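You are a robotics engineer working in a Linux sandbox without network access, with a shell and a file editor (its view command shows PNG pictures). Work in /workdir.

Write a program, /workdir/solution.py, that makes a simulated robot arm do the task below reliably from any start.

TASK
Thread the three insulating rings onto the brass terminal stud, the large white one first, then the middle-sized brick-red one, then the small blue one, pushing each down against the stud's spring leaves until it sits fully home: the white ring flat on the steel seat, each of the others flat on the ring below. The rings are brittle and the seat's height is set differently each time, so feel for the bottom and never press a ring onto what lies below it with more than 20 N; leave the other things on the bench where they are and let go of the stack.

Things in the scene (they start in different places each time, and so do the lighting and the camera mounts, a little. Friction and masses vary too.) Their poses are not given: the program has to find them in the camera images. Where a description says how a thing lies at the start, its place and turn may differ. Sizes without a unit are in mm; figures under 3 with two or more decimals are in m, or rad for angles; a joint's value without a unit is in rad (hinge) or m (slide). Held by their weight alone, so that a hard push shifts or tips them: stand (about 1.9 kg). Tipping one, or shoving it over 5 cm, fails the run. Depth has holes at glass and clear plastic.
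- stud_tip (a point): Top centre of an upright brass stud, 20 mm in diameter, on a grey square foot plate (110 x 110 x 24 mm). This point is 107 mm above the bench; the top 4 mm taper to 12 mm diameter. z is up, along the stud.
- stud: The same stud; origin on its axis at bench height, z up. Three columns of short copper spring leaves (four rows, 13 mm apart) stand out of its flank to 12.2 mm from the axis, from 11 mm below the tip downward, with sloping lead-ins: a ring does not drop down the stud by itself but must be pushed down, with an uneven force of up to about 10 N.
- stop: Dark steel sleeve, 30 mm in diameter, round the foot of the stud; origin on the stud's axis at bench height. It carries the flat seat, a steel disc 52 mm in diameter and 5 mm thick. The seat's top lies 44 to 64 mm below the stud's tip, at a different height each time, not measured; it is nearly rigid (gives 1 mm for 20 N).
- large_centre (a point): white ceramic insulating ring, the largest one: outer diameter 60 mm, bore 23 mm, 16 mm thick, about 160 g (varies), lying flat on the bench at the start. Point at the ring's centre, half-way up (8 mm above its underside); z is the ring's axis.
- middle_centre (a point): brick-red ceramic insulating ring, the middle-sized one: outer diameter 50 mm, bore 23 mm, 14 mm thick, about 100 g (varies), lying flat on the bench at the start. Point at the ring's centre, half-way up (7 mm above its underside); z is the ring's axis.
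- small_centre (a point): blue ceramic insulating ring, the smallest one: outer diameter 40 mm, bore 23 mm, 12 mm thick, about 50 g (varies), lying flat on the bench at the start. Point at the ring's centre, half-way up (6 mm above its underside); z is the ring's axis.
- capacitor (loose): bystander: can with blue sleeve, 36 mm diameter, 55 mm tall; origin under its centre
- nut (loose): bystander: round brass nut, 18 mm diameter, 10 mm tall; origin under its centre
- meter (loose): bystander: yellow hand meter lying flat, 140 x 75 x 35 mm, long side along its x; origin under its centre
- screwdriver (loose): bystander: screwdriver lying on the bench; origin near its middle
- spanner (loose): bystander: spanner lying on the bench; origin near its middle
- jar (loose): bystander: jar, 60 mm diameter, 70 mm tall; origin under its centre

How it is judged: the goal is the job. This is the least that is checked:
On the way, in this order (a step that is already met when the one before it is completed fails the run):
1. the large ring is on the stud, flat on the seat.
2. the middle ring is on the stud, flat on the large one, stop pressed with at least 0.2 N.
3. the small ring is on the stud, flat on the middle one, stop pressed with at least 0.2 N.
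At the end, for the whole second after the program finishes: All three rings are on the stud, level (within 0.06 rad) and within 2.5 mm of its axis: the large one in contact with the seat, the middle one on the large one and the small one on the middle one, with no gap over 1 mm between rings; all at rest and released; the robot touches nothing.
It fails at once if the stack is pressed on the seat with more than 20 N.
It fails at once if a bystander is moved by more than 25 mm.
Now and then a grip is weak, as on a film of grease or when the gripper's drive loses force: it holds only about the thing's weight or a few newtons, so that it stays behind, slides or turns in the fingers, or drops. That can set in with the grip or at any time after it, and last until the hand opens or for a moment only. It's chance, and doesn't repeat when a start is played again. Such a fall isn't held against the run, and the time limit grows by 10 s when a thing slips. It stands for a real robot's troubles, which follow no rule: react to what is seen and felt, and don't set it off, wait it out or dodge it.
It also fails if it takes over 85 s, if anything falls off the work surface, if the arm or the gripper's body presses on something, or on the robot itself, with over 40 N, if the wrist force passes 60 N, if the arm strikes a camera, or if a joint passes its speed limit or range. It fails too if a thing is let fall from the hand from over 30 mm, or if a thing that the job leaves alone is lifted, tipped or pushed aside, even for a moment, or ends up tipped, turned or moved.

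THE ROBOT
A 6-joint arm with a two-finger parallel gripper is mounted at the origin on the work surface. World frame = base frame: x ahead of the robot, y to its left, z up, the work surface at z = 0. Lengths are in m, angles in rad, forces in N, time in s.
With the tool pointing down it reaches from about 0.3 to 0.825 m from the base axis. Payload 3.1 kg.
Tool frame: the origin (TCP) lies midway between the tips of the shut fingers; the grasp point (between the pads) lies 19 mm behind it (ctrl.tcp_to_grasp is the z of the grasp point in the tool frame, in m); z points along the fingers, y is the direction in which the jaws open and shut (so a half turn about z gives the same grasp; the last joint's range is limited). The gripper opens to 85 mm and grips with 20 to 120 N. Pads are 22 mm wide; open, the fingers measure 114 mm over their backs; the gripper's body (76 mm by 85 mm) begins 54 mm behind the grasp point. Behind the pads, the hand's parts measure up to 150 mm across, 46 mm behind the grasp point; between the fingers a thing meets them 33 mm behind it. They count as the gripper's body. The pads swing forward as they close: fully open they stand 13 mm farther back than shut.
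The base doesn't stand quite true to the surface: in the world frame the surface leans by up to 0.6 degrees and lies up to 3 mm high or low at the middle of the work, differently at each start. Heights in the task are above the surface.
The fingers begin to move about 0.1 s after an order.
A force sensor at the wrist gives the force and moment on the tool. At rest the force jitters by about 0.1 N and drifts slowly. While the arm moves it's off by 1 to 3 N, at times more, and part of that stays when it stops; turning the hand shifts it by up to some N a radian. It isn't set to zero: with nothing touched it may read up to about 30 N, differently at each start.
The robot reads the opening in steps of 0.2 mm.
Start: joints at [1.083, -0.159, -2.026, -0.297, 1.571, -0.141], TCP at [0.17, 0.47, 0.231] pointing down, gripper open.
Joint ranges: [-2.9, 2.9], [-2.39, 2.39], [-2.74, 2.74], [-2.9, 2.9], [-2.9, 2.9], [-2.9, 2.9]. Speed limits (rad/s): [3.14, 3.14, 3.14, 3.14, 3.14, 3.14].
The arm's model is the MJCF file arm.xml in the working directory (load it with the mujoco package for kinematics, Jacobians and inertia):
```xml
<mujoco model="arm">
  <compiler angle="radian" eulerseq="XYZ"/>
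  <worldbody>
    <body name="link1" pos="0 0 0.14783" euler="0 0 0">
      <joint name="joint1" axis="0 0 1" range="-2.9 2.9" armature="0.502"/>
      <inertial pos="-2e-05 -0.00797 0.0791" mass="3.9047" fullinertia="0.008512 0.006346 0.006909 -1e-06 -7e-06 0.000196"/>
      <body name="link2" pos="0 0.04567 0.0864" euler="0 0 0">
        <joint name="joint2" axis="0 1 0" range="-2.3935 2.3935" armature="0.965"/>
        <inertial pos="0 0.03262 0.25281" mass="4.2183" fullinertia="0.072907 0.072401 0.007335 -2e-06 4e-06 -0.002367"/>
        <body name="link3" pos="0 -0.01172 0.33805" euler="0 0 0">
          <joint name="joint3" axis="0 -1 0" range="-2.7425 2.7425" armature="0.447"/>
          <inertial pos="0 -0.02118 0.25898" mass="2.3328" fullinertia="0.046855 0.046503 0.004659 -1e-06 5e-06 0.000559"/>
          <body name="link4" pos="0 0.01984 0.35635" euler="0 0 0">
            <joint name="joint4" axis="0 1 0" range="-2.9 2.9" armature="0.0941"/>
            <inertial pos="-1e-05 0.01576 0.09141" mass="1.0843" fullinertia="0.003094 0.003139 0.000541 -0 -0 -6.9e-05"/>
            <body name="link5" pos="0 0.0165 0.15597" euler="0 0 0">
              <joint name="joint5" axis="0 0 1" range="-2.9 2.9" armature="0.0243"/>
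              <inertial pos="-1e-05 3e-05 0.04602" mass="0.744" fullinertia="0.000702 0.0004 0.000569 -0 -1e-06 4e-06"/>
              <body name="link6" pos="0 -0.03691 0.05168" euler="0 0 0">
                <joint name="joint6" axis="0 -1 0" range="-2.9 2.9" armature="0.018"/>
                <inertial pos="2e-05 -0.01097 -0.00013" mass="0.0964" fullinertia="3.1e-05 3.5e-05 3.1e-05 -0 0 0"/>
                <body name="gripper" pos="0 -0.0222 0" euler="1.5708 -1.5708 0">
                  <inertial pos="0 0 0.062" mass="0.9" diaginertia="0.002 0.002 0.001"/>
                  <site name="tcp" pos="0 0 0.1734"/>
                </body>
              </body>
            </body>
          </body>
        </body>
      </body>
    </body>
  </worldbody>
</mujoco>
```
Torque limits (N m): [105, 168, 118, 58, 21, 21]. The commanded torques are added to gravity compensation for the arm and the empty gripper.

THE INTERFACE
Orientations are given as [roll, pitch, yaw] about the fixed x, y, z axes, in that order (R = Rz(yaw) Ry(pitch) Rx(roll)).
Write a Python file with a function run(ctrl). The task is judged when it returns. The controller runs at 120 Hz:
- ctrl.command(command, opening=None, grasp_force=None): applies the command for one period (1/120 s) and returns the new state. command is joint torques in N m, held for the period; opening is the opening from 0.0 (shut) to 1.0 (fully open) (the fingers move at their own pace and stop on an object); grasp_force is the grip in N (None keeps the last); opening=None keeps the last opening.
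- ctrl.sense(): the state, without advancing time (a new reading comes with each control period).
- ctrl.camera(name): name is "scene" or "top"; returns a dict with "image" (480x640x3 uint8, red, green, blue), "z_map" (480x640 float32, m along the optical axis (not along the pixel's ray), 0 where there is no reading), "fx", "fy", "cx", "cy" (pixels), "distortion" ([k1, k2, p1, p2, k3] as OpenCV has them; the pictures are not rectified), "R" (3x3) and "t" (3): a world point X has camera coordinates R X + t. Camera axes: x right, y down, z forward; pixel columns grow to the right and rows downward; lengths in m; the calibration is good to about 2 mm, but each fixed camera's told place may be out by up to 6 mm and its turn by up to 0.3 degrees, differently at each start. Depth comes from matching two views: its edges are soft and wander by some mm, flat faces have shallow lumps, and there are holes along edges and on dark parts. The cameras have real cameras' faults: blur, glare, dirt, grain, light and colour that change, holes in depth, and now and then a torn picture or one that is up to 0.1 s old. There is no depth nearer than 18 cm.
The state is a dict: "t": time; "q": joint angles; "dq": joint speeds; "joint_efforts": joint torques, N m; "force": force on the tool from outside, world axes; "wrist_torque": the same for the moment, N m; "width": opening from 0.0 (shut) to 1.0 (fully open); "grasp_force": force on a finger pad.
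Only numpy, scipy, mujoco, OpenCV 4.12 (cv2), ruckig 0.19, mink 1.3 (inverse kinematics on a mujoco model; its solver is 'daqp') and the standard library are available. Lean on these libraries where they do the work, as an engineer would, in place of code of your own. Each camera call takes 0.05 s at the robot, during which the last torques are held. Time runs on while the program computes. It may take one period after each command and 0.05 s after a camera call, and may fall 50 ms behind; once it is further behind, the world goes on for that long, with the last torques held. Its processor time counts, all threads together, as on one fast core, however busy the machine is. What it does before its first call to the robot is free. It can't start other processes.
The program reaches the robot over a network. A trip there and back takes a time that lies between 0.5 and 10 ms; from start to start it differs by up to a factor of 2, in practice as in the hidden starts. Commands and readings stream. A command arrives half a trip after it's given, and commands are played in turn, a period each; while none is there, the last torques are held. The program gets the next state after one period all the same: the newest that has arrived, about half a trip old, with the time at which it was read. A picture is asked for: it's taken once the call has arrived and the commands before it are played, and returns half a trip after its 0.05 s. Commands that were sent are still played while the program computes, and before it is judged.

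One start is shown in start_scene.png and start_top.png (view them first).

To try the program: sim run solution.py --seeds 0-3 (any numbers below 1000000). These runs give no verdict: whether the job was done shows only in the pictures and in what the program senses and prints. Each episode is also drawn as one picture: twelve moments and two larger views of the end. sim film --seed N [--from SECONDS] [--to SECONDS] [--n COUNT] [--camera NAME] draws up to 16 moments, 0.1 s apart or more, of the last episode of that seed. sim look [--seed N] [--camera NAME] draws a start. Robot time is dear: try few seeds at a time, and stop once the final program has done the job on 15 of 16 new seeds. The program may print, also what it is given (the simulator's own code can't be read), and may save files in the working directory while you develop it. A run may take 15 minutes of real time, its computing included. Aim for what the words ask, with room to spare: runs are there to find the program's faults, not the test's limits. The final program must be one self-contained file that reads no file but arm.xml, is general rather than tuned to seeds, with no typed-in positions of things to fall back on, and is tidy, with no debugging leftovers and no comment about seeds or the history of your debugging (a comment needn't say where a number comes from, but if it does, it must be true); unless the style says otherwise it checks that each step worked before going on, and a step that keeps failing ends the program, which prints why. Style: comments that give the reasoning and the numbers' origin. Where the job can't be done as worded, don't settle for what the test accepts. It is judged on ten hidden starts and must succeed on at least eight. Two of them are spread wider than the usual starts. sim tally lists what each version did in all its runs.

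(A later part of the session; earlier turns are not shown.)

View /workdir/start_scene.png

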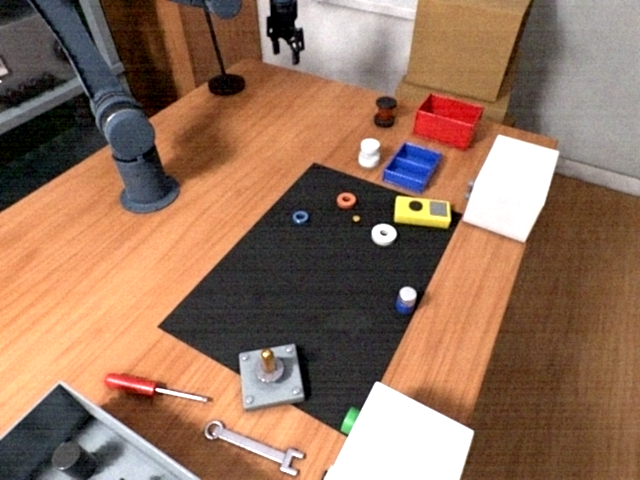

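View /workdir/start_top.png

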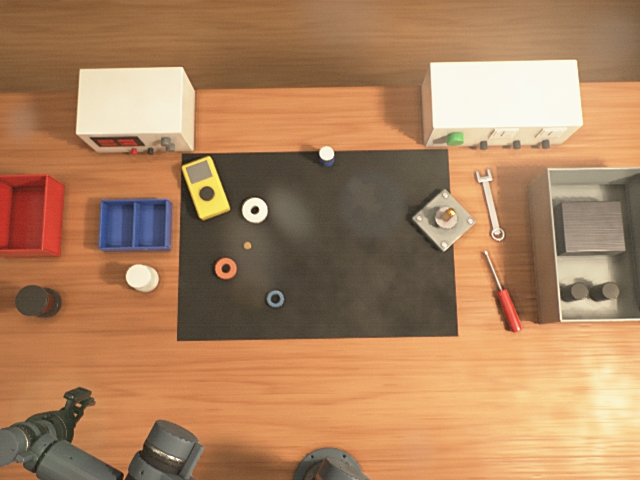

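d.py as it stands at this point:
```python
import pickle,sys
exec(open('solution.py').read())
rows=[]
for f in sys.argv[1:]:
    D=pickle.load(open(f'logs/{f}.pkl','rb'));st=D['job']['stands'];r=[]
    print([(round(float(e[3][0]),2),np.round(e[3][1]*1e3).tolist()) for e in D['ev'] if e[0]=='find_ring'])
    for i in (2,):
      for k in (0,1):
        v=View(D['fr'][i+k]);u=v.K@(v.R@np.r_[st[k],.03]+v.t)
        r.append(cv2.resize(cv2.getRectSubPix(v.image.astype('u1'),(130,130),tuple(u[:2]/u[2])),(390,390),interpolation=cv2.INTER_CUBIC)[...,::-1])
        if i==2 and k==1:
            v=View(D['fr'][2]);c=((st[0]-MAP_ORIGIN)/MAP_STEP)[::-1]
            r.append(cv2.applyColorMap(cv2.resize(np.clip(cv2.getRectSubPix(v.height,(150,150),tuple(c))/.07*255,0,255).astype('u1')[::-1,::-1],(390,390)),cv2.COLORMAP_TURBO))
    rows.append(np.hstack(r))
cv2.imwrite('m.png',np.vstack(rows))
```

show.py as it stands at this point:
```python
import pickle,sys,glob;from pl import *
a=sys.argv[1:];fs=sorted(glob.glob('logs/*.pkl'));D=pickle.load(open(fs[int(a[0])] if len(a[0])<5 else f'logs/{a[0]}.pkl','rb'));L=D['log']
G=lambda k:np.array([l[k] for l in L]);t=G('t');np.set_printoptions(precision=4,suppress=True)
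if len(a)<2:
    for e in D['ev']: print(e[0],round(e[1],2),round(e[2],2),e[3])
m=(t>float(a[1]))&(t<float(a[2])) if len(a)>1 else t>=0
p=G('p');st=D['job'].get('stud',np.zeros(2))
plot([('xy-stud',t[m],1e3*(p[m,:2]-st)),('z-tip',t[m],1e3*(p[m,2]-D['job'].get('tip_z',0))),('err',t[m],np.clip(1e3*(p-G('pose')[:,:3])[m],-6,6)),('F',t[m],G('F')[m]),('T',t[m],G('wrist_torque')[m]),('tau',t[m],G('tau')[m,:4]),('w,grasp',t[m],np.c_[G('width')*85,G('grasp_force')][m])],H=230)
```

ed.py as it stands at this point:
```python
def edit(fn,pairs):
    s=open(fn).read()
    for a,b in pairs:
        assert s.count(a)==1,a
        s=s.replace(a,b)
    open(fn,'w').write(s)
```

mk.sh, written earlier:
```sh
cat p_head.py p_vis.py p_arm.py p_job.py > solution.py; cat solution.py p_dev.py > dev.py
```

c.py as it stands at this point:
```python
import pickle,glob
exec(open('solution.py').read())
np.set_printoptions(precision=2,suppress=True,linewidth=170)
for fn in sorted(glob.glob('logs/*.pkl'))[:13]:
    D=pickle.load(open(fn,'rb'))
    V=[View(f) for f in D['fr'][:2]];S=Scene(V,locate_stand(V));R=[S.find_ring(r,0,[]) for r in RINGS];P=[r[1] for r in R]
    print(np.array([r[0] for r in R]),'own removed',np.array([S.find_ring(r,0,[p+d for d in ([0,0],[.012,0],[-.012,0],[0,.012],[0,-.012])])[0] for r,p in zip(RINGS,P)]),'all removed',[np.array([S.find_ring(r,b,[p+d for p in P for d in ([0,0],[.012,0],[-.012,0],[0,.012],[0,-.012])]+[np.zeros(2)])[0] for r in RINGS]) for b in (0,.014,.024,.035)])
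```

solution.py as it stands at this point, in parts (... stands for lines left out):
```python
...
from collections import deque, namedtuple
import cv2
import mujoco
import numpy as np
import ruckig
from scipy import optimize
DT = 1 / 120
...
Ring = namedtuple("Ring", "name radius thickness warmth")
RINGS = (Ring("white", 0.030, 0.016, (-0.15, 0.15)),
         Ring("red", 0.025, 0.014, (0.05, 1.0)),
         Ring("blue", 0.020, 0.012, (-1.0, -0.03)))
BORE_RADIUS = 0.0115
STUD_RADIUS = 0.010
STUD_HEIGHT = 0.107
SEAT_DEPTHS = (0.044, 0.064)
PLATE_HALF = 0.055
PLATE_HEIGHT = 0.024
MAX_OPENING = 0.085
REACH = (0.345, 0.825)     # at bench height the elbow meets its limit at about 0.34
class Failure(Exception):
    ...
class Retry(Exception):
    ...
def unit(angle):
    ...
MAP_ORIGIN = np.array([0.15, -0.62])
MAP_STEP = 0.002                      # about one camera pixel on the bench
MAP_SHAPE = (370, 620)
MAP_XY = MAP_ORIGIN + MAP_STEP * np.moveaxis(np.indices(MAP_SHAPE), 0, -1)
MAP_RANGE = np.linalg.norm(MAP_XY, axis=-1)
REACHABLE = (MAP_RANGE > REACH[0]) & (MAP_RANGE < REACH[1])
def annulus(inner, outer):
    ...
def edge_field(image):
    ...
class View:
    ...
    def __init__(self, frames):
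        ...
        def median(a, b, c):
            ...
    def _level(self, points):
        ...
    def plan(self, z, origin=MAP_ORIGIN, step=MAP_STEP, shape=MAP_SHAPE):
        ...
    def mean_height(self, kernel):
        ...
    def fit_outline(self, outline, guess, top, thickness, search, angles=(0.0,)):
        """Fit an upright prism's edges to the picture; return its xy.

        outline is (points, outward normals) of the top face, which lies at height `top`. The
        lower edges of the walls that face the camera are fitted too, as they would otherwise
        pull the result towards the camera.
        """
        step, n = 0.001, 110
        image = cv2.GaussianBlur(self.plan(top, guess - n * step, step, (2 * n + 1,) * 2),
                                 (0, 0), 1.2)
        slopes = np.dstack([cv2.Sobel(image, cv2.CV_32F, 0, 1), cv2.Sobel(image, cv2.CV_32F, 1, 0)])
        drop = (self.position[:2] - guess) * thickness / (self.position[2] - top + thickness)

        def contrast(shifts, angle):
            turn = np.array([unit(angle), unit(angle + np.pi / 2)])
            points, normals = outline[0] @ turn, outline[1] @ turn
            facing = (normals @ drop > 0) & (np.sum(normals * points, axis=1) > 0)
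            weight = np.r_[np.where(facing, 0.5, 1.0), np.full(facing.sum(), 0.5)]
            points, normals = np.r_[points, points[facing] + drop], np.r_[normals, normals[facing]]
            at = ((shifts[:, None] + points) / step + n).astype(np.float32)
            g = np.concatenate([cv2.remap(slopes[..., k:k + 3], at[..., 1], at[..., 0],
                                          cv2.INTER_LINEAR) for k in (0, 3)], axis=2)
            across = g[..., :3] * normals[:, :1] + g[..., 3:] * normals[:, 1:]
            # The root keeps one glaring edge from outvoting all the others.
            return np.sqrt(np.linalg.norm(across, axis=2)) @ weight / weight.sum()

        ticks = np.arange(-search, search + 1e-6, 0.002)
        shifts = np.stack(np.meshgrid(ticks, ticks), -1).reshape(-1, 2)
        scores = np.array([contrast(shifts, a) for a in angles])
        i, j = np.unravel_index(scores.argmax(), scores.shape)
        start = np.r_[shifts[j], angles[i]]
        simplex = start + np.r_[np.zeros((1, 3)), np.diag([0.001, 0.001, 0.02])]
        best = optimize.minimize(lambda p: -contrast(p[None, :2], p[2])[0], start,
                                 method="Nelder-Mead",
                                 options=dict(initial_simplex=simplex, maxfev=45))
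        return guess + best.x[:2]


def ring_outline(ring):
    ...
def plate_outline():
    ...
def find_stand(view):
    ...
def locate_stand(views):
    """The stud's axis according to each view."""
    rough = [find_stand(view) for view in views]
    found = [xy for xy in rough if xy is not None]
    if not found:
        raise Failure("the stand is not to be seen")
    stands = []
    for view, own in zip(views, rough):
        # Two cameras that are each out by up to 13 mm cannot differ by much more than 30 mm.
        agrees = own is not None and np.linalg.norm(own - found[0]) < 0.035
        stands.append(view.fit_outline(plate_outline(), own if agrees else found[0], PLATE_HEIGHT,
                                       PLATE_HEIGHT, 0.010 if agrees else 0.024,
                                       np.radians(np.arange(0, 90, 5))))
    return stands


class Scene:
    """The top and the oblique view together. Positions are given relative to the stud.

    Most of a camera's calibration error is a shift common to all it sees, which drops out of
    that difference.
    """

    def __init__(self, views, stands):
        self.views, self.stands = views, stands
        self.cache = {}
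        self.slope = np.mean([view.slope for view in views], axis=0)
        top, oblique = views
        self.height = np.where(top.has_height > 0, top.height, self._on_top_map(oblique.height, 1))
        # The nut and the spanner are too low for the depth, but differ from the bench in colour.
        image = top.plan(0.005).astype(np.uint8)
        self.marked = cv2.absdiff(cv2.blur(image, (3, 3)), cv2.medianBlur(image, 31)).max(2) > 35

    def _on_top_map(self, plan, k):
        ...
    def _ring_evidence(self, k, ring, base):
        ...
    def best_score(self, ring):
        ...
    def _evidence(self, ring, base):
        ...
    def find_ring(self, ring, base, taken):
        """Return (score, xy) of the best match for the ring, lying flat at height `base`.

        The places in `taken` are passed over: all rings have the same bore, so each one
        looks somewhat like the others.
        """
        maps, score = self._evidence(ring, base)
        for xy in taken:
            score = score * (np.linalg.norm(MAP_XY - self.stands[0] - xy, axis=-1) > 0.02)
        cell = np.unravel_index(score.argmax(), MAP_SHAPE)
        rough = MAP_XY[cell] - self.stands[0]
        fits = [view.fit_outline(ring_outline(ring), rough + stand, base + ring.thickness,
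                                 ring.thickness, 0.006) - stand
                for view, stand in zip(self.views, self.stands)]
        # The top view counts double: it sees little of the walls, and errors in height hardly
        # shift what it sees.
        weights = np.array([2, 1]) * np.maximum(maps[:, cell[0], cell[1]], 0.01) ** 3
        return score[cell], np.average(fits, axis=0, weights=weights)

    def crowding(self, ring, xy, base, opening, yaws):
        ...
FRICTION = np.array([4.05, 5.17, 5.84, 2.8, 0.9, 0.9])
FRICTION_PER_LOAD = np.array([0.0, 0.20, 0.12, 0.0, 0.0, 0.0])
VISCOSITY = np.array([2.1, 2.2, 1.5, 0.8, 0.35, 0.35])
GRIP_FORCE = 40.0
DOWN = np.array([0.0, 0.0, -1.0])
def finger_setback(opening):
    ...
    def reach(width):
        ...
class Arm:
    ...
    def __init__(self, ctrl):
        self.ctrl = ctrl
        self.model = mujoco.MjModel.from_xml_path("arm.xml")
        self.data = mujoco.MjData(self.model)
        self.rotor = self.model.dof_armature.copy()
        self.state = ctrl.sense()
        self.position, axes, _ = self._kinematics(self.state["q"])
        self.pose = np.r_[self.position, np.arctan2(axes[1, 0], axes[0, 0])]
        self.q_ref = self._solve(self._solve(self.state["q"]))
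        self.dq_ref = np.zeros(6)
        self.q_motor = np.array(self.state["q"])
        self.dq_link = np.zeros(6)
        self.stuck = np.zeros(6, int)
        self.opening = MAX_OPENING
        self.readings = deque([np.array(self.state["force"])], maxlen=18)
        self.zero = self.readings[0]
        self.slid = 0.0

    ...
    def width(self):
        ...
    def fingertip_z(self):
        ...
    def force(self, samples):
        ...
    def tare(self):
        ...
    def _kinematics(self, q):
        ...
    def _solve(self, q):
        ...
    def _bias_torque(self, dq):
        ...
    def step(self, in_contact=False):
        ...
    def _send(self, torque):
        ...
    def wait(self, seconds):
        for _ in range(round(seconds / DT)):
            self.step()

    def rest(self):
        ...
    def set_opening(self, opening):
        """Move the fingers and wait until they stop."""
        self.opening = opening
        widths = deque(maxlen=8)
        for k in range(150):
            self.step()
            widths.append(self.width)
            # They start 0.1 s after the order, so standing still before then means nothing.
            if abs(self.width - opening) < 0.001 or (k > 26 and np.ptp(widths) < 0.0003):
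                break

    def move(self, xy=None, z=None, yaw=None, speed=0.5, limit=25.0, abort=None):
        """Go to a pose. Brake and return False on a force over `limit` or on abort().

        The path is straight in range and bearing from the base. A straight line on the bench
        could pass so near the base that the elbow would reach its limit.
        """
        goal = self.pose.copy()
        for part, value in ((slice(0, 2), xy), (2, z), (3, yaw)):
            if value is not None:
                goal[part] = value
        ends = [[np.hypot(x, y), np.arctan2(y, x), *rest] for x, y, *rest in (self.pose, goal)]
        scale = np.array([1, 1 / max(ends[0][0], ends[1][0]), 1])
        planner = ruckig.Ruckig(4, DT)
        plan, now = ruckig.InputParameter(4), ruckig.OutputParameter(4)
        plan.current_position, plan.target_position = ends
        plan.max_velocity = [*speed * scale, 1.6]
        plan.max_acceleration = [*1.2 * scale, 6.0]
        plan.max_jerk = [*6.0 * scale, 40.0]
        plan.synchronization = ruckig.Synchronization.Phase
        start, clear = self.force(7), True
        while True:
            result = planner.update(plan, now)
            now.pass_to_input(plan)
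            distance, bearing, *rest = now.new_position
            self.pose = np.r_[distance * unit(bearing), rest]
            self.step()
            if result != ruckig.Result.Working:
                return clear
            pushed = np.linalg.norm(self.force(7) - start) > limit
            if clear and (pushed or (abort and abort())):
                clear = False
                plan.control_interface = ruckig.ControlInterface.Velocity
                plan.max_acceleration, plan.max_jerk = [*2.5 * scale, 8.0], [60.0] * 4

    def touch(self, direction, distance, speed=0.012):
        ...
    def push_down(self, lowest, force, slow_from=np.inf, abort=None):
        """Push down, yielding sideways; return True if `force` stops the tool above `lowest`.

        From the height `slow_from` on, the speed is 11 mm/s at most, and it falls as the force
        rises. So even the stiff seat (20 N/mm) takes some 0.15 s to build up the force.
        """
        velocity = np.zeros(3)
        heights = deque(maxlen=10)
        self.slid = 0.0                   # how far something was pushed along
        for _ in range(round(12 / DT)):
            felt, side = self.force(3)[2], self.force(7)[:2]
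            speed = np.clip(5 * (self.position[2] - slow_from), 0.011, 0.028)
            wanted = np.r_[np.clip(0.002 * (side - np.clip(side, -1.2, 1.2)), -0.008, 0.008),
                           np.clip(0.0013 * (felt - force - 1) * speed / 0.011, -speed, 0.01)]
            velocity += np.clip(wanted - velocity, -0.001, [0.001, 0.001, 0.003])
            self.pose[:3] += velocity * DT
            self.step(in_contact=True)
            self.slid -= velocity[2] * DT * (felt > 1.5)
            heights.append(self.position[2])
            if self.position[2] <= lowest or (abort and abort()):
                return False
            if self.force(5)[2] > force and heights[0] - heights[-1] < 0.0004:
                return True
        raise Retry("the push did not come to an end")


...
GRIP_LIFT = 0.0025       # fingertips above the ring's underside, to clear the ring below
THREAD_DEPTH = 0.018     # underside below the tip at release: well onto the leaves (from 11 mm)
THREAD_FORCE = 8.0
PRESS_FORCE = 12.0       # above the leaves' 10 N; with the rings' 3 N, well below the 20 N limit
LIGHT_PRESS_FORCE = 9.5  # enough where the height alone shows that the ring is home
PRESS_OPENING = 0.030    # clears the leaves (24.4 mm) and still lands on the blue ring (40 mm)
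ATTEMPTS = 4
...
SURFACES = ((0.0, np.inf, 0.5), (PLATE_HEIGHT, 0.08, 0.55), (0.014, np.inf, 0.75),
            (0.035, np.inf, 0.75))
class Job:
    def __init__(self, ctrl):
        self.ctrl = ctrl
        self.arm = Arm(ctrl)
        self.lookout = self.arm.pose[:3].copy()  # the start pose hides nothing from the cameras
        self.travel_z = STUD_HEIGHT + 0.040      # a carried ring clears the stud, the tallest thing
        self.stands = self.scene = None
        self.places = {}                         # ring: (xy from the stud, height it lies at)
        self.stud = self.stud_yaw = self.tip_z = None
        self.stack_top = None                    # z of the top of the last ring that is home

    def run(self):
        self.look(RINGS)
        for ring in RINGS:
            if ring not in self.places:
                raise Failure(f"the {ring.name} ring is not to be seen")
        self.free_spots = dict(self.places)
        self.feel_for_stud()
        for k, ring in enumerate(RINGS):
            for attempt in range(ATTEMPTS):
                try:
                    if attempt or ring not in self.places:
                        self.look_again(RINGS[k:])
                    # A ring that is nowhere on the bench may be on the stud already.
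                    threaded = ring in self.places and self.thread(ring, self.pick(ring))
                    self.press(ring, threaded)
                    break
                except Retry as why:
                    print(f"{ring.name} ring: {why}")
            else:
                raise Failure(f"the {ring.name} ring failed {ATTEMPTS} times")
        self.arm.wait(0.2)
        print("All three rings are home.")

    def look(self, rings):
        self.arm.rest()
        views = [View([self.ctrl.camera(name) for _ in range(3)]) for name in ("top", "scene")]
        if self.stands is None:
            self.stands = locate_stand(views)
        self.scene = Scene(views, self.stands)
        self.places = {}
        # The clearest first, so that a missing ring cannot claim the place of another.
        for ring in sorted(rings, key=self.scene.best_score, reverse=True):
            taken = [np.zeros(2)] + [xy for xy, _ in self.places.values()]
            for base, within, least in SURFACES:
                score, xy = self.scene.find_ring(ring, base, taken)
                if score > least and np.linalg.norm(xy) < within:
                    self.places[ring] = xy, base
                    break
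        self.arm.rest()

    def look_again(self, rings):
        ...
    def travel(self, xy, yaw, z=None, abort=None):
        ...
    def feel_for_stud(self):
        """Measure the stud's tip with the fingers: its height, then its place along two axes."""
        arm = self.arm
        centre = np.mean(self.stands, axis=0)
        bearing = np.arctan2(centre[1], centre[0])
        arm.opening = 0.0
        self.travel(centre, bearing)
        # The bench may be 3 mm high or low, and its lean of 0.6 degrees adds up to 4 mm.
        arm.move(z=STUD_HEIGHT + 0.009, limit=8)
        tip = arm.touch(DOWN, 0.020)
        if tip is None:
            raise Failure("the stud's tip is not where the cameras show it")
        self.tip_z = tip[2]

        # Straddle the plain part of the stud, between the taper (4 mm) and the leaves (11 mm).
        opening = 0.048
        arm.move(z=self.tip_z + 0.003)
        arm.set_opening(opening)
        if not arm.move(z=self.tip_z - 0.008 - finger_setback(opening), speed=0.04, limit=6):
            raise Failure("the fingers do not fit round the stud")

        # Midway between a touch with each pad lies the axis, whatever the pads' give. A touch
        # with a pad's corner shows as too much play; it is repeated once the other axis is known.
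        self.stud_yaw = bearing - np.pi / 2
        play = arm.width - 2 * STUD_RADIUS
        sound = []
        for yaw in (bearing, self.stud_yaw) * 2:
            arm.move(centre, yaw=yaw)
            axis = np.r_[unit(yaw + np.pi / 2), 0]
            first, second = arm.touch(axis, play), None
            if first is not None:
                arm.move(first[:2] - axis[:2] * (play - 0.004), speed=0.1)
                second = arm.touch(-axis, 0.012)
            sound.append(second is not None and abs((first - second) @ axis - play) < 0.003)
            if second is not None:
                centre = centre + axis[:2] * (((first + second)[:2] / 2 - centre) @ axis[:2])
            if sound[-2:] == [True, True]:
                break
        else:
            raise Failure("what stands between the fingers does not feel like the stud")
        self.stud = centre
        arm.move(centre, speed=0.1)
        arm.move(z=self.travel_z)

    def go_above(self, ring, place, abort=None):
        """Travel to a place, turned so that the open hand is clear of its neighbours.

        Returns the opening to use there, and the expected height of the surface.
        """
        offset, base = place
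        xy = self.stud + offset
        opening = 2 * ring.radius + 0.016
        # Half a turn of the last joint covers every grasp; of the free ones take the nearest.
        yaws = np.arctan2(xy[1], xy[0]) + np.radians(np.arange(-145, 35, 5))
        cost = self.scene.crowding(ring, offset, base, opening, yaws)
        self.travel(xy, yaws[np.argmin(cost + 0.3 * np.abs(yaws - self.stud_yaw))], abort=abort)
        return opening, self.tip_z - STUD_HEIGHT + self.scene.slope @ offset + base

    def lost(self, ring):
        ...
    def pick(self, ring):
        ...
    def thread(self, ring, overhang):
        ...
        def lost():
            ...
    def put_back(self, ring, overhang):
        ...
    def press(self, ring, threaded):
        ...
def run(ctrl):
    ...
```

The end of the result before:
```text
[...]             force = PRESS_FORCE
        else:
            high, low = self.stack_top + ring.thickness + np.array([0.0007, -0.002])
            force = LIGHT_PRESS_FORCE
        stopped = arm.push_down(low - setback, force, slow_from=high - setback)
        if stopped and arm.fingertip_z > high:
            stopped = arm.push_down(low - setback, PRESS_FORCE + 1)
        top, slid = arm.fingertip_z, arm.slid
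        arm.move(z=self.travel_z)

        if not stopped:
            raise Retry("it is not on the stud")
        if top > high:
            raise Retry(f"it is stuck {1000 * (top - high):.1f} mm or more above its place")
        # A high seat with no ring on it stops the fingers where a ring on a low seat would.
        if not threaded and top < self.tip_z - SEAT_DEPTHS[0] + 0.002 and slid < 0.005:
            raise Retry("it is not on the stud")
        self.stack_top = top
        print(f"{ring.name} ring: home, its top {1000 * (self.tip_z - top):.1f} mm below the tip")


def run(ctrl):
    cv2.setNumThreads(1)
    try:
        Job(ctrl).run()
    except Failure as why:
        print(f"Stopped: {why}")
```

```bash
cd /workdir; python d.py 1799219931.986 >/dev/null; cp m.png m2.png; python show.py 1799219931.986 42.5 50
```

View /workdir/m2.png

View /workdir/m.png

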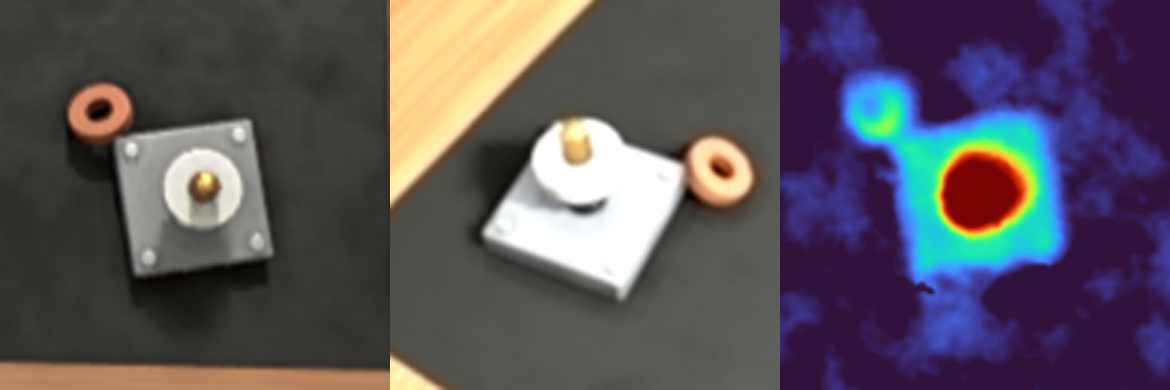

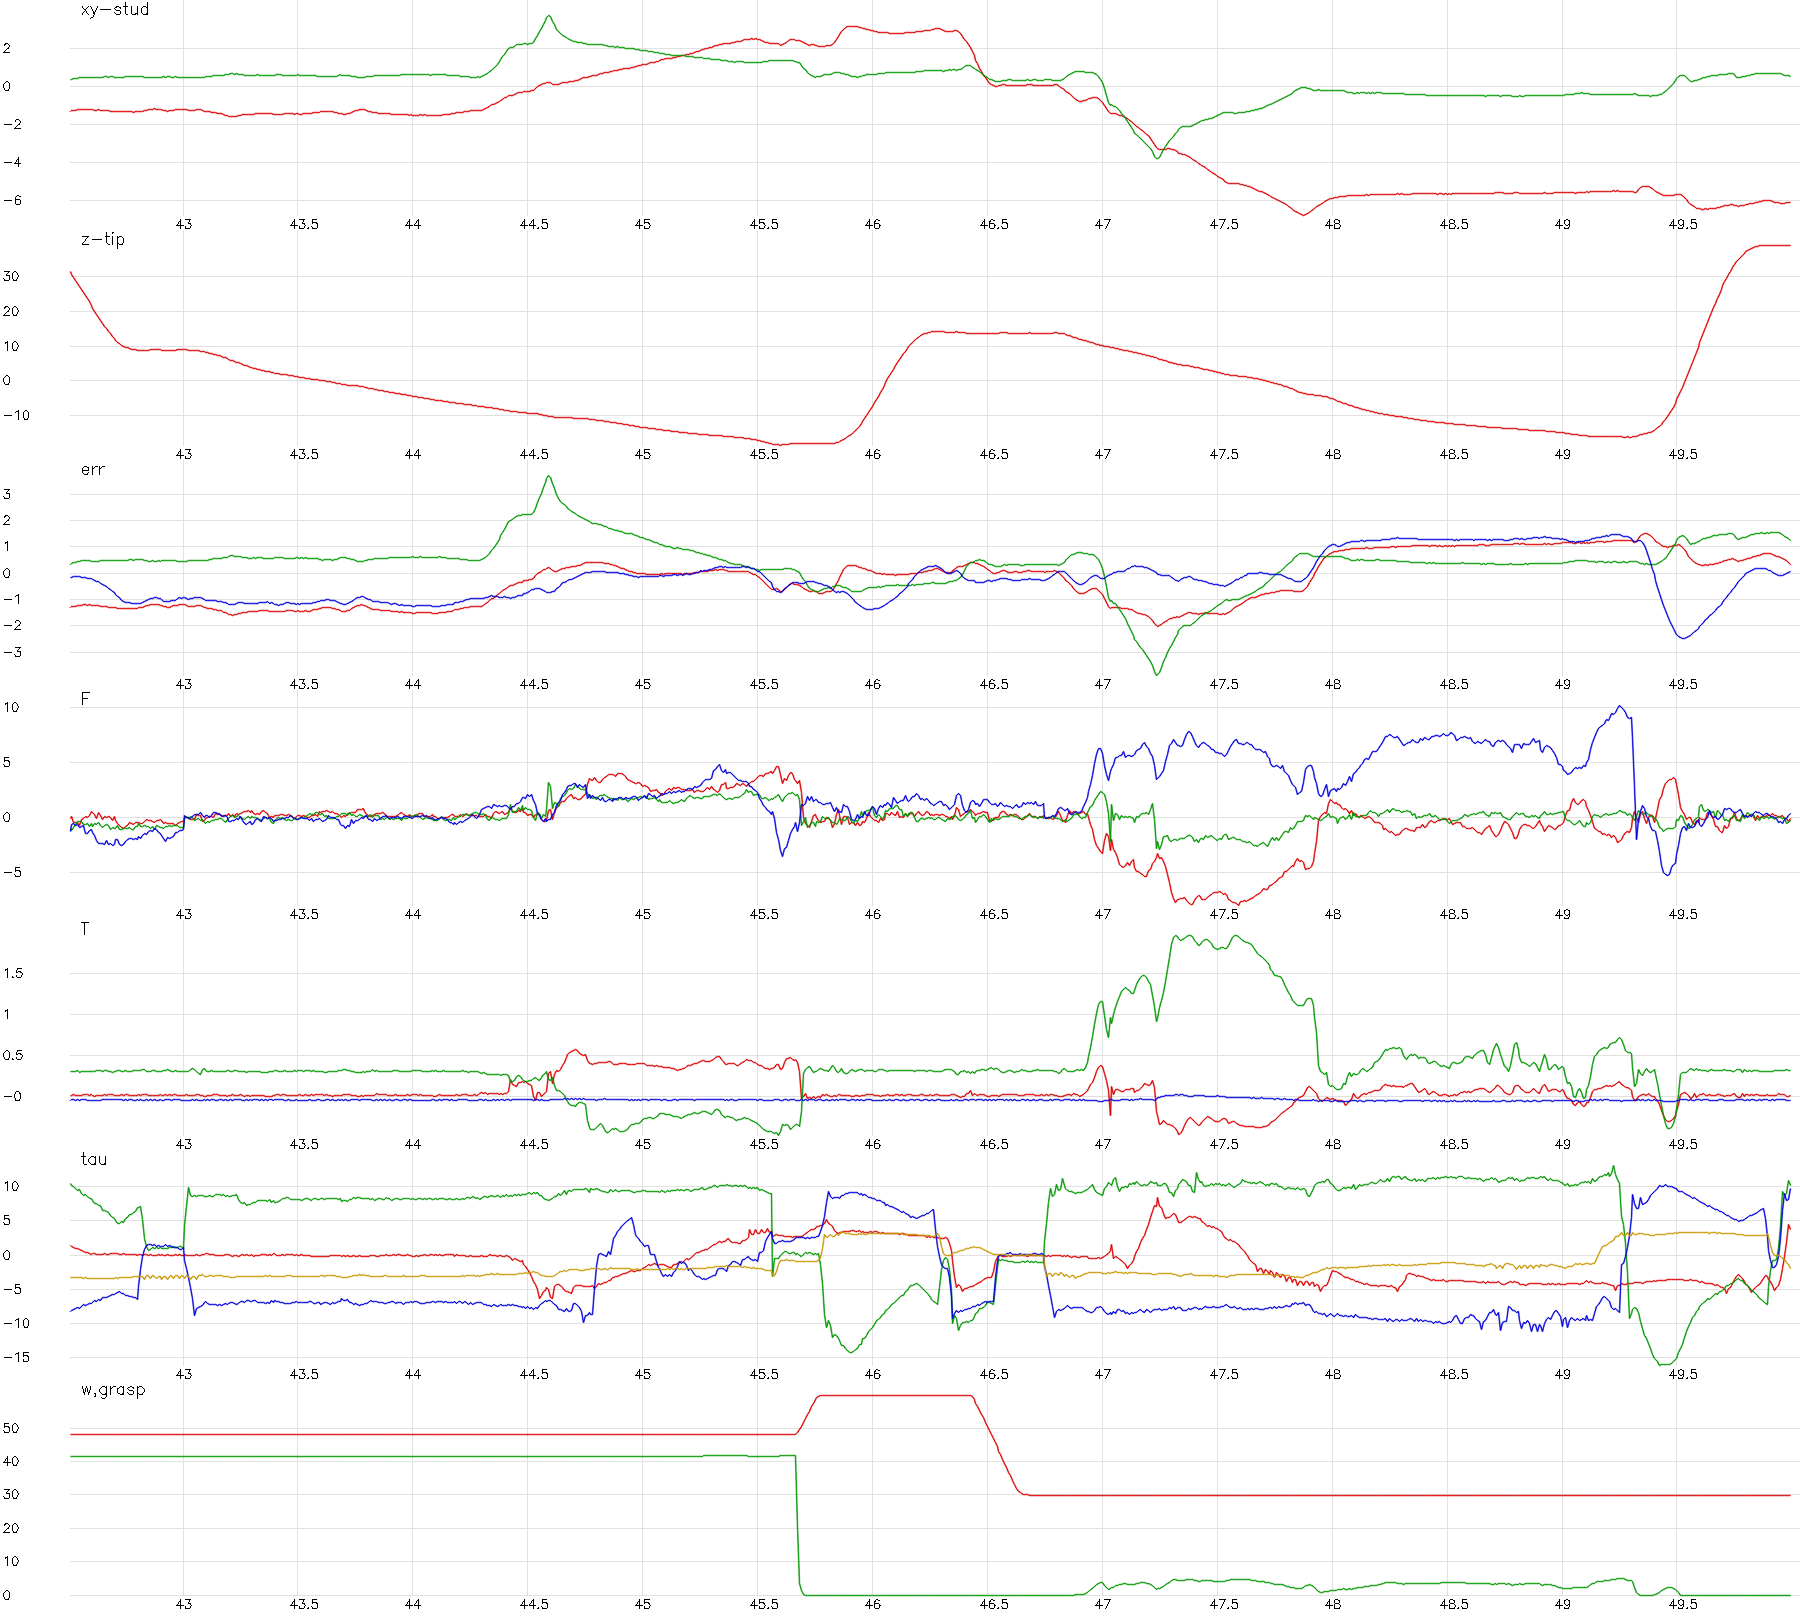

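```bash
cd /workdir; python - <<'E'
from ed import edit
edit('p_vis.py',[('''edges to the picture; return its xy.
''','''edges to the picture; return its xy and how well it stands out.
'''),
("        return guess + best.x[:2]\n","        return guess + best.x[:2], -best.fun - np.median(scores)\n"),
('''    """The stud's axis according to each view."""''','''    """The stud's axis according to each view, and the trust that each view deserves."""'''),
('''    stands = []
    for view, own''','''    stands, trust = [], []
    for view, own'''),
('''        stands.append(view.fit_outline(plate_outline(), own if agrees else found[0], PLATE_HEIGHT,
                                       PLATE_HEIGHT, 0.010 if agrees else 0.024,
                                       np.radians(np.arange(0, 90, 5))))
    return stands
''','''        guess = own if agrees else found[0]
        xy, contrast = view.fit_outline(plate_outline(), guess, PLATE_HEIGHT, PLATE_HEIGHT,
                                        0.010 if agrees else 0.024, np.radians(np.arange(0, 90, 5)))
        # Where glare has wiped out the plate's edges, the depth's rough position is all there is.
        CON.append(contrast)
        clear = contrast > 1.5
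        stands.append(xy if clear else guess)
        trust.append(1.0 if clear else 0.02)
    return stands, np.array(trust)
'''),
('''views, stands):
        self.views, self.stands = views, stands
''','''views, stands, trust):
        self.views, self.stands, self.trust = views, stands, trust
'''),
("ring.thickness, 0.006) - stand","ring.thickness, 0.006)[0] - stand"),
("np.array([2, 1]) * np.maximum","[2, 1] * self.trust * np.maximum")])
edit('p_job.py',[("self.stands = locate_stand(views)","self.stands, self.trust = locate_stand(views)"),("Scene(views, self.stands)","Scene(views, self.stands, self.trust)"),
("self.stands = self.scene = None","self.stands = self.trust = self.scene = self.free_spots = None"),
('''        self.look(RINGS)
        for ring in RINGS:
            if ring not in self.places:
                raise Failure(f"the {ring.name} ring is not to be seen")
''','''        for _ in range(3):
            self.stands = None
            self.look(RINGS)
            missing = [ring.name for ring in RINGS if ring not in self.places]
            if not missing:
                break
        else:
            raise Failure(f"the {missing[0]} ring is not to be seen")
'''),
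('''        arm.move(z=STUD_HEIGHT + 0.009, limit=8)
        tip = arm.touch(DOWN, 0.020)
''','''        tip = arm.touch(DOWN, 0.024) if arm.move(z=STUD_HEIGHT + 0.011, limit=12) else None
'''),
("""        # Half a turn of the last joint covers every grasp; of the free ones take the nearest.
""","""        # Half a turn covers every grasp, and this half keeps the last joint within 2.55 rad.
        # Of the free grasps, the one with the least turning on the way to the stud is taken.
"""),
])
edit('p_arm.py',[('raise Retry("the push did not','raise Failure("the push did not'),
("        start, clear = self.force(7), True\n","        start, clear = self.force(7), True\n        limit += 10 * abs(goal[3] - self.pose[3])      # turning the hand shifts the sensor's zero\n"),
('''            self.step()
            if result !=''','''            self.step()
            if result !='''),
("        self.slid = 0.0\n\n","        self.slid = 0.0                   # how far the last push_down moved against resistance\n\n"),
("        self.slid = 0.0                   # how far something was pushed along\n","        self.slid = 0.0\n"),
])
E
sh mk.sh; cat > c.py <<'E'
import pickle,glob,copy
CON=[]
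exec(open('solution.py').read())
np.set_printoptions(precision=1,suppress=True,linewidth=200)
rng=np.random.default_rng(0)
for fn in sorted(glob.glob('logs/*.pkl')):
    D=pickle.load(open(fn,'rb'));CON.clear()
    V=[View(f) for f in D['fr'][:2]];S=Scene(V,*locate_stand(V));P=np.array([S.find_ring(r,0,[])[1] for r in RINGS]);o=[]
    for k,gain in ((0,.1),(0,.02),(1,0.)):
        W=[copy.copy(v) for v in V];v=W[k];u=v.K@(v.R@np.r_[S.stands[k],.02]+v.t);u=u[:2]/u[2]
        a=np.clip(2.2-np.hypot(*(np.mgrid[:480,:640]-u[::-1,None,None]))/50,0,1)[...,None]*(1-gain)
        v.image=np.clip(v.image*(1-a)+255*a+a*rng.normal(0,1,v.image.shape),0,255).astype('f4')
        T=Scene(W,*locate_stand(W));Q=np.array([T.find_ring(r,0,[])[1] for r in RINGS]);o+=[CON[-2+k],np.linalg.norm(T.stands[k]-S.stands[k])*1e3,np.linalg.norm(Q-P,axis=1).max()*1e3]
    f=np.array([l['force'] for l in D['log']]);f=np.median(np.lib.stride_tricks.sliding_window_view(f[:,:2],41,axis=0),-1)
    print(np.array(CON[:2]),np.array(o),'xy zero range',np.ptp(f,axis=0))
E
python c.py
```

```text
[10.5  8.3] [3.  0.1 0.2 0.9 5.5 2.8 0.1 2.8 0.8] xy zero range [11.8 20.1]
[10.7  8.4] [3.1 0.1 0.1 0.9 4.7 1.6 0.1 4.1 0.7] xy zero range [8.6 7.2]
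[10.7  8.1] [3.1 0.  1.1 0.9 5.1 2.1 0.1 6.1 0.7] xy zero range [8.5 9.4]
[9.4 7.9] [2.7 0.3 0.2 0.8 5.2 0.9 0.1 6.1 0.5] xy zero range [6.1 5.7]
[10.7  7.5] [3.2 0.1 0.5 1.  4.8 1.8 0.1 0.9 0.9] xy zero range [7.  5.9]
[9.9 6.9] [2.9 0.2 0.8 0.7 3.5 1.7 0.1 1.6 0.4] xy zero range [10.2 10.8]
[12.6  6.9] [3.7 0.1 1.8 1.2 0.1 2.7 0.1 3.4 1.1] xy zero range [5.1 9. ]
[10.3  6.7] [3.  0.  0.1 0.9 3.  1.6 0.2 7.1 0.7] xy zero range [8.5 5.8]
[6.5 7. ] [1.9 0.1 0.1 0.5 5.  0.9 0.1 3.5 0.5] xy zero range [ 9.9 11.3]
[10.3  8.5] [3.1 0.1 0.2 1.  6.4 2.2 0.1 0.9 1.2] xy zero range [8.8 6.9]
[8.8 7.6] [2.5 0.1 0.1 0.8 4.6 1.  0.1 4.6 0.6] xy zero range [6.3 7.9]
[6.8 8.2] [1.7 0.3 0.2 0.4 4.9 1.2 0.1 4.6 0.9] xy zero range [4.5 5.4]
[11.6  8. ] [3.4 0.1 0.2 1.  2.3 0.5 0.1 3.2 0.2] xy zero range [6.  6.5]
[8.6 5.4] [2.5 0.1 0.1 0.8 4.3 2.  0.1 3.4 1. ] xy zero range [5.8 5.3]
[10.7  9. ] [3.1 0.1 0.1 0.9 4.7 1.  0.1 4.3 0.4] xy zero range [5.2 8. ]
[11.7  7.3] [3.5 0.1 0.1 1.1 5.2 2.7 0.1 3.1 1.3] xy zero range [ 8.6 14.6]
[9.1 7.3] [2.5 0.1 0.1 0.7 5.3 1.5 0.1 2.7 0.6] xy zero range [13.   9.1]
[10.3  6.1] [3.1 0.1 0.1 0.8 3.  2.7 0.1 5.4 0.9] xy zero range [4.1 5.3]
[10.   7.9] [2.9 0.1 0.1 0.8 4.9 1.7 0.1 1.5 0.8] xy zero range [4.9 4.8]
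[9.7 6.9] [2.8 0.2 0.1 0.8 4.3 0.7 0.2 5.2 0.4] xy zero range [8.3 8.3]
[9.1 7.3] [2.5 0.2 0.1 0.7 5.3 1.5 0.1 2.8 0.7] xy zero range [14.8  8.7]
[9.  6.7] [2.5 0.1 0.1 0.8 3.1 1.1 0.1 3.7 0.6] xy zero range [14.9 10.8]
[9.9 8.7] [2.8 0.1 0.1 0.8 2.3 3.2 0.1 4.3 0.8] xy zero range [4.3 5.1]
[10.4  8.3] [3.  0.1 0.4 0.8 4.6 1.8 0.1 3.2 0.3] xy zero range [14.   7.7]
```

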